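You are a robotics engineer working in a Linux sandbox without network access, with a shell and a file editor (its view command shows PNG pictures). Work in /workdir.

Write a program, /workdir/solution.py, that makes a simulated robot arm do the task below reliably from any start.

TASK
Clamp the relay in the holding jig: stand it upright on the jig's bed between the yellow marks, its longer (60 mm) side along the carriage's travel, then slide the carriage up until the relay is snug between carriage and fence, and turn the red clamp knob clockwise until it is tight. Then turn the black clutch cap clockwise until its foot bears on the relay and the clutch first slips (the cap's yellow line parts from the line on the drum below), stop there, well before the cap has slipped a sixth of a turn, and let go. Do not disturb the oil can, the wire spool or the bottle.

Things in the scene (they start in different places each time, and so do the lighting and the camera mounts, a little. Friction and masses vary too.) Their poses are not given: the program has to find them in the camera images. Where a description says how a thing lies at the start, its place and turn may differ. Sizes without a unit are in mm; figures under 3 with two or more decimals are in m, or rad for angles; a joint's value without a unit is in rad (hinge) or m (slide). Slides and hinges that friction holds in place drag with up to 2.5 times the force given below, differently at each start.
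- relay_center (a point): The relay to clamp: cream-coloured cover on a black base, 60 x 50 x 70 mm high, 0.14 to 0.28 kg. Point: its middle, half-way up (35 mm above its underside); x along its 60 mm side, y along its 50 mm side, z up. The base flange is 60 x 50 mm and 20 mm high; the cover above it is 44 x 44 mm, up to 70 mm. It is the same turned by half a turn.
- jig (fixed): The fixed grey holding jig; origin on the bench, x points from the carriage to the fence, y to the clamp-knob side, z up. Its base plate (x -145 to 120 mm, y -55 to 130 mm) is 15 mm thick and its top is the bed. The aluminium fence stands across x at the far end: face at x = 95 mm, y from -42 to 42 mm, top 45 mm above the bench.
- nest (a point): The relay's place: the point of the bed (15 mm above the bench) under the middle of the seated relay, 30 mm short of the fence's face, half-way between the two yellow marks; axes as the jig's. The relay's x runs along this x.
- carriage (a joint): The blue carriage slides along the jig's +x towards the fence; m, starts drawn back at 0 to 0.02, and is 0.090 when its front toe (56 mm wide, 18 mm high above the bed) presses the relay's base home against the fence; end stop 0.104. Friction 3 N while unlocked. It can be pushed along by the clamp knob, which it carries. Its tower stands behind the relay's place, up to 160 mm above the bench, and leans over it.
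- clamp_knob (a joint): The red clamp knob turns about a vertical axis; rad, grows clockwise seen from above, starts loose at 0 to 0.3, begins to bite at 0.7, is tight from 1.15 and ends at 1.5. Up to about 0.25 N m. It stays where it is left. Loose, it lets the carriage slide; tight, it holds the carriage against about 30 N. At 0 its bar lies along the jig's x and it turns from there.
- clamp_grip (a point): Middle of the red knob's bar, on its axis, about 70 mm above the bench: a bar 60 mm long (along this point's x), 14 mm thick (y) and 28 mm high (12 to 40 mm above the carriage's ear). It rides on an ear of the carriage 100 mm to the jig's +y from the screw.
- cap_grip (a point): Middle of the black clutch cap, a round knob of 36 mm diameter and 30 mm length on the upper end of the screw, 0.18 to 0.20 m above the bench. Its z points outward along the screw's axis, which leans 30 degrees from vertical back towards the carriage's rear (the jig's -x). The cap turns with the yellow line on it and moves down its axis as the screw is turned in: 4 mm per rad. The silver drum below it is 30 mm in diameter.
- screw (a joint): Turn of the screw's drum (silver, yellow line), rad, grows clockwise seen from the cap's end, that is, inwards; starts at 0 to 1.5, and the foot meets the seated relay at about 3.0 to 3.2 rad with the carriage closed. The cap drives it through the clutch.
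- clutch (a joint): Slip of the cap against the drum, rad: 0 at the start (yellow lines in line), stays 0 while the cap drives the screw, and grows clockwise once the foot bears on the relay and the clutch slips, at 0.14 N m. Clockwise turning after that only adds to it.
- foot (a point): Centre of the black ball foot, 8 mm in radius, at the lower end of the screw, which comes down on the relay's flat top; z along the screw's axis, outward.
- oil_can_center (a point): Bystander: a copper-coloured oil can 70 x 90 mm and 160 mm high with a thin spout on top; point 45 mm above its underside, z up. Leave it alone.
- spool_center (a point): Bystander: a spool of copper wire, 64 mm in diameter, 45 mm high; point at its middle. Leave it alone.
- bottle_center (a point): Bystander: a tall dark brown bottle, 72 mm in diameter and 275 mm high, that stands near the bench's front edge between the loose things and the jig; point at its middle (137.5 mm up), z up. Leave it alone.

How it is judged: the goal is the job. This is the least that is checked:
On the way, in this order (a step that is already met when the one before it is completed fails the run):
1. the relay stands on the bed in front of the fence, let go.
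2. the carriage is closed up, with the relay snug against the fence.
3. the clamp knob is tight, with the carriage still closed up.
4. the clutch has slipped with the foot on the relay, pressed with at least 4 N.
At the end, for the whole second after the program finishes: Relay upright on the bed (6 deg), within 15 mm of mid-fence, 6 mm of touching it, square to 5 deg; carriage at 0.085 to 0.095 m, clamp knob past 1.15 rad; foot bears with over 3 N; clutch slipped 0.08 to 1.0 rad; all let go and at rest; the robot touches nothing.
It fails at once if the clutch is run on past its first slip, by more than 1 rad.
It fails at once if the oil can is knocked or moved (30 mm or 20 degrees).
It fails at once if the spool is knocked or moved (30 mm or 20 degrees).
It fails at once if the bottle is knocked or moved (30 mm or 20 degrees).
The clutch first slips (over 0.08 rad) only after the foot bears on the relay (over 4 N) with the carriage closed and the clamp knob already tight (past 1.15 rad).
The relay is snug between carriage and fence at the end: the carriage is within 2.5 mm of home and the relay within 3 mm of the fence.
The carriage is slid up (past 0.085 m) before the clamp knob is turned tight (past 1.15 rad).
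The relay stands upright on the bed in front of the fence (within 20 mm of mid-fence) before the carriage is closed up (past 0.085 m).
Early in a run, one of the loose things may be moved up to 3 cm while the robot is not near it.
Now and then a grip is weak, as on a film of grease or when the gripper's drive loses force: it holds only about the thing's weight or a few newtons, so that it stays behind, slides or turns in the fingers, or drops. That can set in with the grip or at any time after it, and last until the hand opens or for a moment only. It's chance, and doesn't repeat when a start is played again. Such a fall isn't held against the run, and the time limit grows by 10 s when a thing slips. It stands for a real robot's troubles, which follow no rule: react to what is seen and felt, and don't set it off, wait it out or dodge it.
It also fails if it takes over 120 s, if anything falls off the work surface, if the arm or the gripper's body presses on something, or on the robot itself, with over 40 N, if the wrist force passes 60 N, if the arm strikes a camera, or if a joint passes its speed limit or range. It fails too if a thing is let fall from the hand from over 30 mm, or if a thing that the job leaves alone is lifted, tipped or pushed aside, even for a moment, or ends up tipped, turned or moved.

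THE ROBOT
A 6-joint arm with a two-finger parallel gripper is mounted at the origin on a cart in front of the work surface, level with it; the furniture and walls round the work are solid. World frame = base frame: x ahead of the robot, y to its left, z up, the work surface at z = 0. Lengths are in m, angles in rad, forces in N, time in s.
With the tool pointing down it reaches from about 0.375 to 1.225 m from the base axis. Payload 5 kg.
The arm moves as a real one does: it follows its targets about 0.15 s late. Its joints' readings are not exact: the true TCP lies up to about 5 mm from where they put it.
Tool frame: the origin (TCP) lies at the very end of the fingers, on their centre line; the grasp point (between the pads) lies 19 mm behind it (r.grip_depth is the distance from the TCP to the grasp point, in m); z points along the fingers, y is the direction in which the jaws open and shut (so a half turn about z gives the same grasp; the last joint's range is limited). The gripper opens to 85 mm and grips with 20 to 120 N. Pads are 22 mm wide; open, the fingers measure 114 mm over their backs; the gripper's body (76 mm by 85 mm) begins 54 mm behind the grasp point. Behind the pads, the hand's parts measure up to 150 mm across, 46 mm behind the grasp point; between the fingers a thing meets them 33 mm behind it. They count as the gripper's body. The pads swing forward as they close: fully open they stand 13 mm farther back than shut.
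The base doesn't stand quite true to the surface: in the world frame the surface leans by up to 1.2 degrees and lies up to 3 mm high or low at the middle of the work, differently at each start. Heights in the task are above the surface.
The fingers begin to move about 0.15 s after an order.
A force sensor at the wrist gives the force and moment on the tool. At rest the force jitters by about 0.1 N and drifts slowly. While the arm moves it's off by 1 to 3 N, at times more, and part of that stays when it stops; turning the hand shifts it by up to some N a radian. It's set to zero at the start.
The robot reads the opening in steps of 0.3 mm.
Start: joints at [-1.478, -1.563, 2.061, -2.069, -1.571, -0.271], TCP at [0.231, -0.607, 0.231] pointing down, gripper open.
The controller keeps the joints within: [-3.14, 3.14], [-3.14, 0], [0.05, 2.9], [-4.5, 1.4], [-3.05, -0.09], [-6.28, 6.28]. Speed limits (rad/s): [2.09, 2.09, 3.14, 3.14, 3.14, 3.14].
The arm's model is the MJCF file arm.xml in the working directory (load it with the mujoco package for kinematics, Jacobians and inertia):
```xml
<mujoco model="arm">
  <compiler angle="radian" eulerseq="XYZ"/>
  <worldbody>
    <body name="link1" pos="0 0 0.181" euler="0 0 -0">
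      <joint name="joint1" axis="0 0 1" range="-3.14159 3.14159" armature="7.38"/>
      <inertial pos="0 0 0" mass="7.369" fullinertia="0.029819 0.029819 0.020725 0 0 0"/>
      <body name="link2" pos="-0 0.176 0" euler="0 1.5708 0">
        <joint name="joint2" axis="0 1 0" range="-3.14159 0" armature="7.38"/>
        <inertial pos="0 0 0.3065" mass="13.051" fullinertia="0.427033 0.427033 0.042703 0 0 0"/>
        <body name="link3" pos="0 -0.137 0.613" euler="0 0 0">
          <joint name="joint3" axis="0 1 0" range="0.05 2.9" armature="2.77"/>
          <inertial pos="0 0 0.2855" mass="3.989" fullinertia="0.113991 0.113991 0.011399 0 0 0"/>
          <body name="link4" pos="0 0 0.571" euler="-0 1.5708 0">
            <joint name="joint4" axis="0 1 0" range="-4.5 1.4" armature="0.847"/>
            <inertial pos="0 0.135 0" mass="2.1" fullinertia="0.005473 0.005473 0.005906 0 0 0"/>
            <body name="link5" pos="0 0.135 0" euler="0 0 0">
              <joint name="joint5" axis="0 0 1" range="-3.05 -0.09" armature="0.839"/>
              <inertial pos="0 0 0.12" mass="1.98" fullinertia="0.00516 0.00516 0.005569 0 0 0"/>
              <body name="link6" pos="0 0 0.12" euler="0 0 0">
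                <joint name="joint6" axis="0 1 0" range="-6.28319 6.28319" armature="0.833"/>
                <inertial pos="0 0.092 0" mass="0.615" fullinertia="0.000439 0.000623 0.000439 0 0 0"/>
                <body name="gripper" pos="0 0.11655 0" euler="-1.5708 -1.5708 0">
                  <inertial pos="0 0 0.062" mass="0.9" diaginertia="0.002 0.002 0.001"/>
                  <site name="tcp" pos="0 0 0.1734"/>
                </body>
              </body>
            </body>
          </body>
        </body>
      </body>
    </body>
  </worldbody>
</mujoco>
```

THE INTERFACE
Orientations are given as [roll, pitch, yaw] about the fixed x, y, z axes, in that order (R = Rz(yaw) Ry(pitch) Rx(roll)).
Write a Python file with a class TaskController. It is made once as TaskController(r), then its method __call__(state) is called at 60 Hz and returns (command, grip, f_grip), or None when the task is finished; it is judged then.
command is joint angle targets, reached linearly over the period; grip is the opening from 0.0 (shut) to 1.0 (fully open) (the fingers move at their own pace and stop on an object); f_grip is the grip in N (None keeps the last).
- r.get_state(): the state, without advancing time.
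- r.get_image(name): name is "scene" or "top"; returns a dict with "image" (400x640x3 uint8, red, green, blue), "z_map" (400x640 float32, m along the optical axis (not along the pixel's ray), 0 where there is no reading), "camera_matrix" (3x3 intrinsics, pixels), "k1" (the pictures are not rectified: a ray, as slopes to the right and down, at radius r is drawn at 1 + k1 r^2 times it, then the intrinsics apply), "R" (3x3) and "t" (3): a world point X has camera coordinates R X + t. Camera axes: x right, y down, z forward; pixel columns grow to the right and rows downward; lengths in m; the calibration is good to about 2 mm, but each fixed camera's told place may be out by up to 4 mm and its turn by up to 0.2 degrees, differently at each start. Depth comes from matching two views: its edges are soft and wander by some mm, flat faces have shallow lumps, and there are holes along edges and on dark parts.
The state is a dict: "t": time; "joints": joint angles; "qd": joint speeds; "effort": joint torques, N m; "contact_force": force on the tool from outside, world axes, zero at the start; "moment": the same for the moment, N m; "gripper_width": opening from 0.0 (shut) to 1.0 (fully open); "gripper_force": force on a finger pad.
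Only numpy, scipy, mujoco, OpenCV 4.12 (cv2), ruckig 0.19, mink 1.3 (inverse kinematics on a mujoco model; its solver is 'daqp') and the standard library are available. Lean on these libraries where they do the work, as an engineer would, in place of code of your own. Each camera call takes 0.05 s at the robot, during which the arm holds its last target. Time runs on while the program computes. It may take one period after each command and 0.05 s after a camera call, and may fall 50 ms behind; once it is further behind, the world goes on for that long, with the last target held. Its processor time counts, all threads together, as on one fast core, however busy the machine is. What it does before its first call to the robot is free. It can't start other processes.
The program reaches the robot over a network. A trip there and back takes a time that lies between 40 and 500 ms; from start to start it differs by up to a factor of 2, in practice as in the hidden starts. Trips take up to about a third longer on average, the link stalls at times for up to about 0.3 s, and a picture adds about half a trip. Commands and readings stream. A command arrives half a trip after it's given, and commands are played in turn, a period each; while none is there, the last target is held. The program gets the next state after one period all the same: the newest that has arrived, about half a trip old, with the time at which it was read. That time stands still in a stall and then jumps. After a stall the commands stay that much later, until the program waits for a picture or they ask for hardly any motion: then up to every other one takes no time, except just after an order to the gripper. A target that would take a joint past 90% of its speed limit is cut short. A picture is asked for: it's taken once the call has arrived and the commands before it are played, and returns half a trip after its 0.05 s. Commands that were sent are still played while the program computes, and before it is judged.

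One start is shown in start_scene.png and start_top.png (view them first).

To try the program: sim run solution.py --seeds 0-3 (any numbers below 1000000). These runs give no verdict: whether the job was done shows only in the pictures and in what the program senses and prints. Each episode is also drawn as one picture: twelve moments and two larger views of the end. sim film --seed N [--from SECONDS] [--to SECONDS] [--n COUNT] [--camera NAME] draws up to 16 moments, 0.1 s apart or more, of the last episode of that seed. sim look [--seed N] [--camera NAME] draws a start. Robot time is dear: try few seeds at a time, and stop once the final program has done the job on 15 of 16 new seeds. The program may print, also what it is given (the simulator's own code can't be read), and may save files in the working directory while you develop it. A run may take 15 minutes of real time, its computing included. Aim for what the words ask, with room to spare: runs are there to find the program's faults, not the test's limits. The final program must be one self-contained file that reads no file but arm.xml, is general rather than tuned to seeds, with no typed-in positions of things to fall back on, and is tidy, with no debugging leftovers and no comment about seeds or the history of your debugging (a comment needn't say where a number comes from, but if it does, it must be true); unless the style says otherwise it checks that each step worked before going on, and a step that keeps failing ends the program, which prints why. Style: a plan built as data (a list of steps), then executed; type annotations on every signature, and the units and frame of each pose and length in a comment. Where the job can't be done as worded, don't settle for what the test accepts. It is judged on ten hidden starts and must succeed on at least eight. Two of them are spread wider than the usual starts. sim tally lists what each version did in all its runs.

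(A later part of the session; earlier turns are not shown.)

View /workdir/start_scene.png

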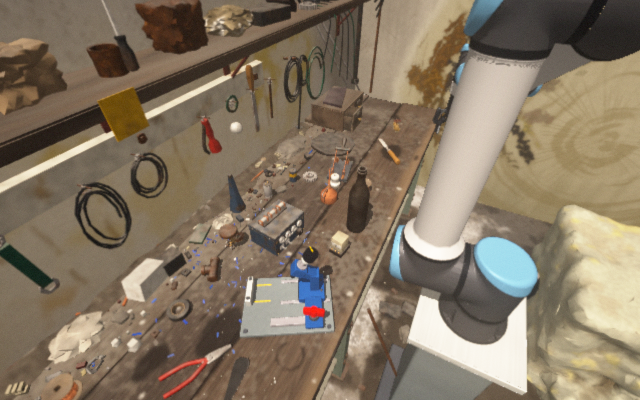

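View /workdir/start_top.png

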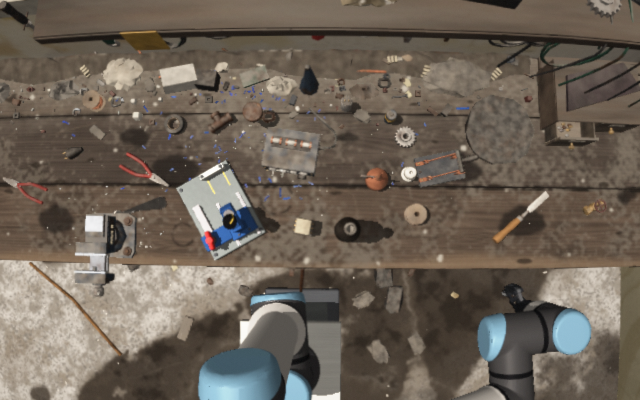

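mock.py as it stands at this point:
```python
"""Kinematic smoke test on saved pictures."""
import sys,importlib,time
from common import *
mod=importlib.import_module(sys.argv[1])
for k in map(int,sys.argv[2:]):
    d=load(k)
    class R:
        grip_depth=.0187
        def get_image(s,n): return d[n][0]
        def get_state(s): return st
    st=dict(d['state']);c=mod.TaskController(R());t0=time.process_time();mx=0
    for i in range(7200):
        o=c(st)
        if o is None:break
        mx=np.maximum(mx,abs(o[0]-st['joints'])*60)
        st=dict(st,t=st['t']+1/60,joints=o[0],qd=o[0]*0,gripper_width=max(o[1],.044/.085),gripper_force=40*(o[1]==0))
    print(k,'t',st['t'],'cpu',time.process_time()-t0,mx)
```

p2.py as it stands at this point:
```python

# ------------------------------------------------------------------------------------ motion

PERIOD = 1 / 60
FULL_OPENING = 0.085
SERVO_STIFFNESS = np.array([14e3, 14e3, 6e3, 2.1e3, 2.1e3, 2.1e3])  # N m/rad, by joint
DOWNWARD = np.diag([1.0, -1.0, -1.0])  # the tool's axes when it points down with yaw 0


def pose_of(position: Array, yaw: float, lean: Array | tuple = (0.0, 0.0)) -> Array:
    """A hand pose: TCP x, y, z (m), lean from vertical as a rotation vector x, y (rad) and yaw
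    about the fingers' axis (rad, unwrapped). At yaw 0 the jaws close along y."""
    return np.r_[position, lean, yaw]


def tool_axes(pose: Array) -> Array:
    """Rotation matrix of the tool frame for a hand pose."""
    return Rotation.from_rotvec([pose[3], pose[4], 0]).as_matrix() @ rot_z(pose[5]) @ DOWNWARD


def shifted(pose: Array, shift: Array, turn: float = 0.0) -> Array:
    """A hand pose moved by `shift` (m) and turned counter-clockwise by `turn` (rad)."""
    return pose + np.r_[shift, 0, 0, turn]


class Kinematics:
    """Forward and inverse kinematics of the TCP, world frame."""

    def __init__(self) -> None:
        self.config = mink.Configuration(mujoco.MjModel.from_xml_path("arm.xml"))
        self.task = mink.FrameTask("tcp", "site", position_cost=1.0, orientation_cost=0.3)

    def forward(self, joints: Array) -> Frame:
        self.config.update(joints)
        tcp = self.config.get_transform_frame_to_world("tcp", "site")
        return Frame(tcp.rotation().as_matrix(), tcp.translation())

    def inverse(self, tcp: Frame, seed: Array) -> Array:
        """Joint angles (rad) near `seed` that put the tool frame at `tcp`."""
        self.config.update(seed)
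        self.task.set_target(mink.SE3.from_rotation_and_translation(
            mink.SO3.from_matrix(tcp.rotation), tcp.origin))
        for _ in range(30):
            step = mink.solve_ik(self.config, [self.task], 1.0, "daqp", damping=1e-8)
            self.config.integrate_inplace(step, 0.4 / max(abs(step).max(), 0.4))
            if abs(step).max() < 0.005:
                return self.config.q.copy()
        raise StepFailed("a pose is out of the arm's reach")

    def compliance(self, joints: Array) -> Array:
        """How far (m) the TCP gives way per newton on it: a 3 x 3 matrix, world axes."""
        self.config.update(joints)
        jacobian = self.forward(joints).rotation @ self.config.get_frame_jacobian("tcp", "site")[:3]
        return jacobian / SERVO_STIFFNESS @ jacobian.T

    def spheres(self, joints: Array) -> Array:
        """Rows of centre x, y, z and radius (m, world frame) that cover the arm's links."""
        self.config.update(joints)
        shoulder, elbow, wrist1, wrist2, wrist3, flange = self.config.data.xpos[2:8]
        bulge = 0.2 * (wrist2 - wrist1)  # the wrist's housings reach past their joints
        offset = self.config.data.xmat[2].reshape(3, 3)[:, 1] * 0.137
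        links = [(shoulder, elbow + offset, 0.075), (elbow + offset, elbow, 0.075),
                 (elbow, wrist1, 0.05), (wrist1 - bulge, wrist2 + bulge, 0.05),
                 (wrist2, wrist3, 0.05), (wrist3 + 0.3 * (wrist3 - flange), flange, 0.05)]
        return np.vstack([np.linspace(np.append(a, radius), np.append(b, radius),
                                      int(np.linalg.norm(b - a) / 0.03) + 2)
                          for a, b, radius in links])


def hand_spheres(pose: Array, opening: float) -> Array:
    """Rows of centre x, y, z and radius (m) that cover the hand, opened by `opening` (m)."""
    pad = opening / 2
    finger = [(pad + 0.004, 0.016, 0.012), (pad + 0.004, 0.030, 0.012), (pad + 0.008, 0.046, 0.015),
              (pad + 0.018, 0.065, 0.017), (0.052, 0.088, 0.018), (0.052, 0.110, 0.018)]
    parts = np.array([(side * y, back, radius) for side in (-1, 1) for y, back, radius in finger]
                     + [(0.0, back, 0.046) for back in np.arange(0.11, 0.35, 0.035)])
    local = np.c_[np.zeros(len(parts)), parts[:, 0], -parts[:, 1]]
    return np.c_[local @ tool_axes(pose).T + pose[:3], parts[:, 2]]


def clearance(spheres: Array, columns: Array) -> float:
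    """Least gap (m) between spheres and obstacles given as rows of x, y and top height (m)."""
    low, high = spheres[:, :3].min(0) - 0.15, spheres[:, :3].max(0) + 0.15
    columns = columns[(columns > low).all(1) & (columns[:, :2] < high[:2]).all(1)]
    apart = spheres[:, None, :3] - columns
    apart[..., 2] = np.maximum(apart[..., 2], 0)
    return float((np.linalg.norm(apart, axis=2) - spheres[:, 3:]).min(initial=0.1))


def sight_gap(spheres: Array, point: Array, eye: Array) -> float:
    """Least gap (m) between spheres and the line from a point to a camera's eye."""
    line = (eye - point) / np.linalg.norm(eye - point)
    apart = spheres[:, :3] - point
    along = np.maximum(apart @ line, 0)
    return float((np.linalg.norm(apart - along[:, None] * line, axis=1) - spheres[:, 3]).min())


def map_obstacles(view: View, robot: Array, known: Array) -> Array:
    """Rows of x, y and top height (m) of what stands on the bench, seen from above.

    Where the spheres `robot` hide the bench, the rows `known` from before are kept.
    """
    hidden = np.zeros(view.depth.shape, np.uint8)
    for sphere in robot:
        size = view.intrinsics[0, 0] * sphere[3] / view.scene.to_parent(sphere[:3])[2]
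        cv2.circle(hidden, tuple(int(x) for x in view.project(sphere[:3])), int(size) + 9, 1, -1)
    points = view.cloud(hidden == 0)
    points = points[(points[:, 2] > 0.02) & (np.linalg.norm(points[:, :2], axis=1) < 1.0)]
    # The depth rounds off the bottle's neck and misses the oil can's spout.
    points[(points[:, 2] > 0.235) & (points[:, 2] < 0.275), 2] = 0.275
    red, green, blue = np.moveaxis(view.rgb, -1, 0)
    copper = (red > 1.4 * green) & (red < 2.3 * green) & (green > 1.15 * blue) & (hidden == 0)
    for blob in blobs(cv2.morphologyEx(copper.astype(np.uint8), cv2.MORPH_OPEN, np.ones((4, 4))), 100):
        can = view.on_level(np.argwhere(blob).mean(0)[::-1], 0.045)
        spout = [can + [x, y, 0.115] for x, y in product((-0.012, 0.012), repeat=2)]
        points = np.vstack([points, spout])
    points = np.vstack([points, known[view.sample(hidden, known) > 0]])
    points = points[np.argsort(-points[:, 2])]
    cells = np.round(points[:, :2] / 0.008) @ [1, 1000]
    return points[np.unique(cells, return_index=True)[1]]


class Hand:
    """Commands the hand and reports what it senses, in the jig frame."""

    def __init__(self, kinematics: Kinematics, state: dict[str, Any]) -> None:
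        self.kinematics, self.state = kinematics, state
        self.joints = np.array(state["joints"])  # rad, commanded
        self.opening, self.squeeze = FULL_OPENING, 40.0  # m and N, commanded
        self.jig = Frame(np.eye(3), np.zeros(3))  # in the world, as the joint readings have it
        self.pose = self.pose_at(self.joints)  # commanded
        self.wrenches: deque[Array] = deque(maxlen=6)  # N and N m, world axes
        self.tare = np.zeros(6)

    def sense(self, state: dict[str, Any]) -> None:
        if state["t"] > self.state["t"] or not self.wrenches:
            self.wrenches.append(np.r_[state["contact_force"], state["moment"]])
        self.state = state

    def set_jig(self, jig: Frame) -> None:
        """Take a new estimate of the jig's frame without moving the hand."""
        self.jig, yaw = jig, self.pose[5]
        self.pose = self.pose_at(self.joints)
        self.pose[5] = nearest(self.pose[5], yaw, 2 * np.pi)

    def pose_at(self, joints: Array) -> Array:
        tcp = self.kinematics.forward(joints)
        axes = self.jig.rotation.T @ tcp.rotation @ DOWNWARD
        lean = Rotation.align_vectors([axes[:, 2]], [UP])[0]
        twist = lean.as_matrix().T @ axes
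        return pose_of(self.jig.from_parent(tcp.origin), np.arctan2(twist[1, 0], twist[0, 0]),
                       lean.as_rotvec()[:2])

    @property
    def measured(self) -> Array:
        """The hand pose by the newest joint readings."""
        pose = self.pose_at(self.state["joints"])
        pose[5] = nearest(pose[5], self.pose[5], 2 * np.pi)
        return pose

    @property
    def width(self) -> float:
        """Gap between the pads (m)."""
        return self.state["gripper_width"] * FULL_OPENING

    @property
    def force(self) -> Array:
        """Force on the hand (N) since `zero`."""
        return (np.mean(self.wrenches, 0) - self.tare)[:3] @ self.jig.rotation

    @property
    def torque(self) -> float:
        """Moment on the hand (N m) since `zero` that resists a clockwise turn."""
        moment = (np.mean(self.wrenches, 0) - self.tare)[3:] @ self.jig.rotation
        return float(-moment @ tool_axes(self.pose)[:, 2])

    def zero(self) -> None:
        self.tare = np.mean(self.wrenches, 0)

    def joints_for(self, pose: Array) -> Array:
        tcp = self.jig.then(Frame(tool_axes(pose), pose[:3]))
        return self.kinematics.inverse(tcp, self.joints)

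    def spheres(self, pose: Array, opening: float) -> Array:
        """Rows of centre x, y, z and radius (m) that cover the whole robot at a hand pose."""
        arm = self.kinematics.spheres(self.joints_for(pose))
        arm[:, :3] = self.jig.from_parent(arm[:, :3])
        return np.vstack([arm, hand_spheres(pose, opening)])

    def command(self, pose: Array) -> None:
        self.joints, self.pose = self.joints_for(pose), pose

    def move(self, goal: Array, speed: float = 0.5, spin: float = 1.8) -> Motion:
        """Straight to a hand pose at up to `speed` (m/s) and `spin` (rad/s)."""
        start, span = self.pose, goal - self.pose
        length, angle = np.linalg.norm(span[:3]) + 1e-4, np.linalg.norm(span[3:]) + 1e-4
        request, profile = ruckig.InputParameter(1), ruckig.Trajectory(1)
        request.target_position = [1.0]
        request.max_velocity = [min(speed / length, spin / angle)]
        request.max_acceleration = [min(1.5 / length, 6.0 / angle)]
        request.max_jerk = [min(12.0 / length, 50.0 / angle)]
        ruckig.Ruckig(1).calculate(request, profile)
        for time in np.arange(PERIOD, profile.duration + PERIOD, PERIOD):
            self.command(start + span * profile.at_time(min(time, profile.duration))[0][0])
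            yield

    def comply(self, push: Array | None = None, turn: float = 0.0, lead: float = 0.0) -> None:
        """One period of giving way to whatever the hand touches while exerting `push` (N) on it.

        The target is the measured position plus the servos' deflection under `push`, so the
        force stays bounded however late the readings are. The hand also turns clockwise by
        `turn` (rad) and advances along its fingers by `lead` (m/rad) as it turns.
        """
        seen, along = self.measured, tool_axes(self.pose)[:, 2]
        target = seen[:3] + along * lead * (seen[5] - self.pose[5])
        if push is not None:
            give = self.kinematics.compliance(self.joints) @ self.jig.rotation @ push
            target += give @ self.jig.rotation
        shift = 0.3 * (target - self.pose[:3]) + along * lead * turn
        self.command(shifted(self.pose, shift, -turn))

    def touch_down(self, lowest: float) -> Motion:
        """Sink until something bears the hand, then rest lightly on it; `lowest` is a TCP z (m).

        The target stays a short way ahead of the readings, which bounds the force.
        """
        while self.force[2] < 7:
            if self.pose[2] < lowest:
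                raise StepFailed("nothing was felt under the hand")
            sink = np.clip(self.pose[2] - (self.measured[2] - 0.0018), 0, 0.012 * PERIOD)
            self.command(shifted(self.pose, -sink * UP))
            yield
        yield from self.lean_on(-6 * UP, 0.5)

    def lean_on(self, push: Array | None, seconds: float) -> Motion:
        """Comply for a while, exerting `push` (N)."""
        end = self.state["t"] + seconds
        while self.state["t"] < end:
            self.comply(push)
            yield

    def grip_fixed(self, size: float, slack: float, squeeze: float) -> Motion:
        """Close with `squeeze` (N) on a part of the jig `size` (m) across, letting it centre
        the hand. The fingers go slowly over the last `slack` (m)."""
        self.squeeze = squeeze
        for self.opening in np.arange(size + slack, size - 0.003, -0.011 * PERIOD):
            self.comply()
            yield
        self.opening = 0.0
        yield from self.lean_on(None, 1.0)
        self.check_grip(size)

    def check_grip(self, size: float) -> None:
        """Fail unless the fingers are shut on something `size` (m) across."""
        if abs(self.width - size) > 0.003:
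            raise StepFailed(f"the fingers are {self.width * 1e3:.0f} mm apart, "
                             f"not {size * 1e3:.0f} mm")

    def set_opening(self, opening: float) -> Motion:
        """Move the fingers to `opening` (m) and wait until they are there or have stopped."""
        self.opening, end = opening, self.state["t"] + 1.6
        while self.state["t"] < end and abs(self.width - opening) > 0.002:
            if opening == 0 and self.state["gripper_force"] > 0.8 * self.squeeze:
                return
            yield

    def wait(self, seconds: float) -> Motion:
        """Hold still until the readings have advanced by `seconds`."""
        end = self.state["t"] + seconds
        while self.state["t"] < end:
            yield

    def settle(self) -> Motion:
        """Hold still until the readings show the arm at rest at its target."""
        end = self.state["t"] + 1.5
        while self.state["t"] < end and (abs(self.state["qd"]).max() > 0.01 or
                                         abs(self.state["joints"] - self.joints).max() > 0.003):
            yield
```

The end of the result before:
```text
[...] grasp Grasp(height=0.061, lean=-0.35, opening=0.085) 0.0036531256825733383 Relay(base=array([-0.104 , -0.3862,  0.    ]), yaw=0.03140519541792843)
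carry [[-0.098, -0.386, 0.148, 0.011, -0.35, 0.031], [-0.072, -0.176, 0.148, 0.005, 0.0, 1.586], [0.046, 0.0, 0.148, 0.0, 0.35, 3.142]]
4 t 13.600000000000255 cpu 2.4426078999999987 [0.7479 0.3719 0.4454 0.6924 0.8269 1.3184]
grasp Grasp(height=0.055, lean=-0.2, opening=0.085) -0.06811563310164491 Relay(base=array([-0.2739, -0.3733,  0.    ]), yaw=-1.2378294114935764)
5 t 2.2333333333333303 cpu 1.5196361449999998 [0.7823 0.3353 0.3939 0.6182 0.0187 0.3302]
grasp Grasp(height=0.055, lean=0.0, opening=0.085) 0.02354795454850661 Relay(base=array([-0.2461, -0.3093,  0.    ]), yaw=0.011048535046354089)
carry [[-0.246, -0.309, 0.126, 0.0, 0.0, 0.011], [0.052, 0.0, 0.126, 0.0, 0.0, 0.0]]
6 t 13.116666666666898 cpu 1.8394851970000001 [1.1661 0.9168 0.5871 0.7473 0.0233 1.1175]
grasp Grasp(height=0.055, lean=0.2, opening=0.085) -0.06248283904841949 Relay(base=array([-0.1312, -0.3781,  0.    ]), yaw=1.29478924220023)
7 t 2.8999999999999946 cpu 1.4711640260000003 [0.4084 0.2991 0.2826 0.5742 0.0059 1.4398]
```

```bash
cd /workdir; python - <<'E'
s=open('p2.py').read()
s=s.replace("shoulder, elbow, wrist1, wrist2, wrist3, flange = self.config.data.xpos[2:8]","base, shoulder, elbow, wrist1, wrist2, wrist3, flange = self.config.data.xpos[1:8]")
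s=s.replace("links = [(shoulder, elbow + offset, 0.075), (elbow + offset, elbow, 0.075),\n                 (elbow, wrist1, 0.05), (wrist1","links = [(base, shoulder, 0.09), (shoulder, elbow + offset, 0.075),\n                 (elbow + offset, elbow, 0.075), (elbow, wrist1, 0.05),\n                 (wrist1")
s=s.replace("    points = points[(points[:, 2] > 0.02) & (np.linalg.norm(points[:, :2], axis=1) < 1.0)]\n","    reach = np.linalg.norm(points[:, :2] - robot[0, :2], axis=1)\n    points = points[(points[:, 2] > 0.02) & (reach > 0.32) & (reach < 1.0)]\n")
s=s.replace("Where the spheres `robot` hide the bench,","Where the spheres `robot` (its base first) hide the bench,")
open('p2.py','w').write(s)
s=open('mock.py').read()
s=s.replace("    class R:","    i=d['top'][0];i['z_map'][cloud(i)[...,0]<.34]=0\n    class R:")
open('mock.py','w').write(s)
E
cat p1.py p2.py p3.py tail.py > dev.py;OMP_NUM_THREADS=1 python mock.py dev 0 1 2 3 4 5 6 7 | grep -E "grasp|carry \[|cpu|Giv" | awk '!s[$0]++'; rm data/e*
```

```text
grasp Grasp(height=0.055, lean=0.0, opening=0.085) 0.018438986340453878 Relay(base=array([-0.2055, -0.4597,  0.    ]), yaw=-0.6214095864145723)
carry [[-0.206, -0.46, 0.231, 0.0, 0.0, -0.621], [0.038, -0.294, 0.231, 0.0, 0.0, -0.311], [0.052, 0.0, 0.231, 0.0, 0.0, 0.0]]
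grasp Grasp(height=0.055, lean=0.0, opening=0.085) 0.018438986340414854 Relay(base=array([-0.2055, -0.4597,  0.    ]), yaw=-0.6214095864145723)
Giving up: 'stand the relay on the bed' failed 3 times: nothing was felt under the hand
0 t 44.51666666666542 cpu 2.722947572 [0.9261 0.4235 0.3631 0.755  0.015  0.88  ]
grasp Grasp(height=0.055, lean=0.0, opening=0.085) 0.046818001323759684 Relay(base=array([-0.2759, -0.227 ,  0.    ]), yaw=-0.07804619491553037)
carry [[-0.276, -0.227, 0.186, 0.0, 0.0, -0.078], [0.052, 0.0, 0.186, 0.0, 0.0, 0.0]]
grasp Grasp(height=0.055, lean=0.0, opening=0.085) 0.046818001323753605 Relay(base=array([-0.2759, -0.227 ,  0.    ]), yaw=-0.07804619491553037)
1 t 39.96666666666568 cpu 2.0673183770000003 [0.8814 0.4843 0.4979 0.7589 0.0135 1.2838]
grasp Grasp(height=0.061, lean=0.0, opening=0.085) 0.01474560186231856 Relay(base=array([-0.26  , -0.2538,  0.    ]), yaw=-0.5096541617333914)
carry [[-0.26, -0.254, 0.162, 0.0, 0.0, -0.51], [-0.074, -0.164, 0.162, 0.0, 0.0, -0.255], [0.052, 0.0, 0.162, 0.0, 0.0, 0.0]]
grasp Grasp(height=0.061, lean=0.0, opening=0.085) 0.014745601862318394 Relay(base=array([-0.26  , -0.2538,  0.    ]), yaw=-0.5096541617333914)
grasp Grasp(height=0.061, lean=0.0, opening=0.085) 0.014745601862318367 Relay(base=array([-0.26  , -0.2538,  0.    ]), yaw=-0.5096541617333914)
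2 t 40.066666666665675 cpu 1.9202010379999992 [1.0959 0.6827 0.548  0.9496 0.0262 1.1135]
grasp Grasp(height=0.055, lean=0.0, opening=0.085) 0.021209943923037156 Relay(base=array([-0.0385, -0.459 ,  0.    ]), yaw=-0.5783647610894964)
carry [[-0.039, -0.459, 0.156, 0.0, 0.0, -0.578], [-0.048, -0.219, 0.156, 0.0, 0.0, -0.289], [0.052, 0.0, 0.156, 0.0, 0.0, 0.0]]
grasp Grasp(height=0.055, lean=0.0, opening=0.085) 0.02120994392262393 Relay(base=array([-0.0385, -0.459 ,  0.    ]), yaw=-0.5783647610894964)
3 t 39.93333333333235 cpu 2.1190014259999996 [0.9531 0.4545 0.5051 0.7495 0.0175 0.4601]
grasp Grasp(height=0.055, lean=0.0, opening=0.085) 0.04390975549534999 Relay(base=array([-0.104 , -0.3862,  0.    ]), yaw=0.03140640115822712)
carry [[-0.104, -0.386, 0.111, 0.0, 0.0, 0.031], [-0.072, -0.174, 0.111, 0.0, 0.0, 0.016], [0.052, 0.0, 0.111, 0.0, 0.0, 0.0]]
grasp Grasp(height=0.055, lean=0.0, opening=0.085) 0.043909755493969235 Relay(base=array([-0.104 , -0.3862,  0.    ]), yaw=0.03140640115822712)
4 t 39.73333333333236 cpu 1.9722446050000002 [0.89   0.4364 0.3294 0.6923 0.017  1.2107]
grasp Grasp(height=0.055, lean=0.0, opening=0.085) 0.02594200606783064 Relay(base=array([-0.2739, -0.3733,  0.    ]), yaw=-1.2378320590198455)
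carry [[-0.274, -0.373, 0.216, 0.0, 0.0, -1.238], [-0.066, -0.226, 0.216, 0.0, 0.0, -0.619], [0.052, 0.0, 0.216, 0.0, 0.0, 0.0]]
5 t 42.64999999999886 cpu 2.397233192 [1.0391 0.5431 0.453  0.8357 0.0168 0.7786]
grasp Grasp(height=0.055, lean=0.0, opening=0.085) 0.022905548293735936 Relay(base=array([-0.2461, -0.3093,  0.    ]), yaw=0.011048535046354089)
carry [[-0.246, -0.309, 0.126, 0.0, 0.0, 0.011], [0.052, 0.0, 0.126, 0.0, 0.0, 0.0]]
grasp Grasp(height=0.055, lean=0.0, opening=0.085) 0.0229055482948424 Relay(base=array([-0.2461, -0.3093,  0.    ]), yaw=0.011048535046354089)
6 t 39.166666666665726 cpu 1.8374581439999993 [1.1068 0.6998 0.5756 0.9033 0.0263 1.4067]
grasp Grasp(height=0.055, lean=0.0, opening=0.085) 0.034969851059276566 Relay(base=array([-0.1312, -0.3781,  0.    ]), yaw=1.2947915727567108)
carry [[-0.131, -0.378, 0.141, 0.0, 0.0, 1.295], [-0.085, -0.167, 0.141, 0.0, 0.0, 0.647], [0.052, 0.0, 0.141, 0.0, 0.0, 0.0]]
grasp Grasp(height=0.055, lean=0.0, opening=0.085) 0.03496985105927142 Relay(base=array([-0.1312, -0.3781,  0.    ]), yaw=1.2947915727567108)
7 t 40.81666666666563 cpu 2.0854622890000005 [0.8331 0.4244 0.4393 0.6456 0.0092 1.8773]
```

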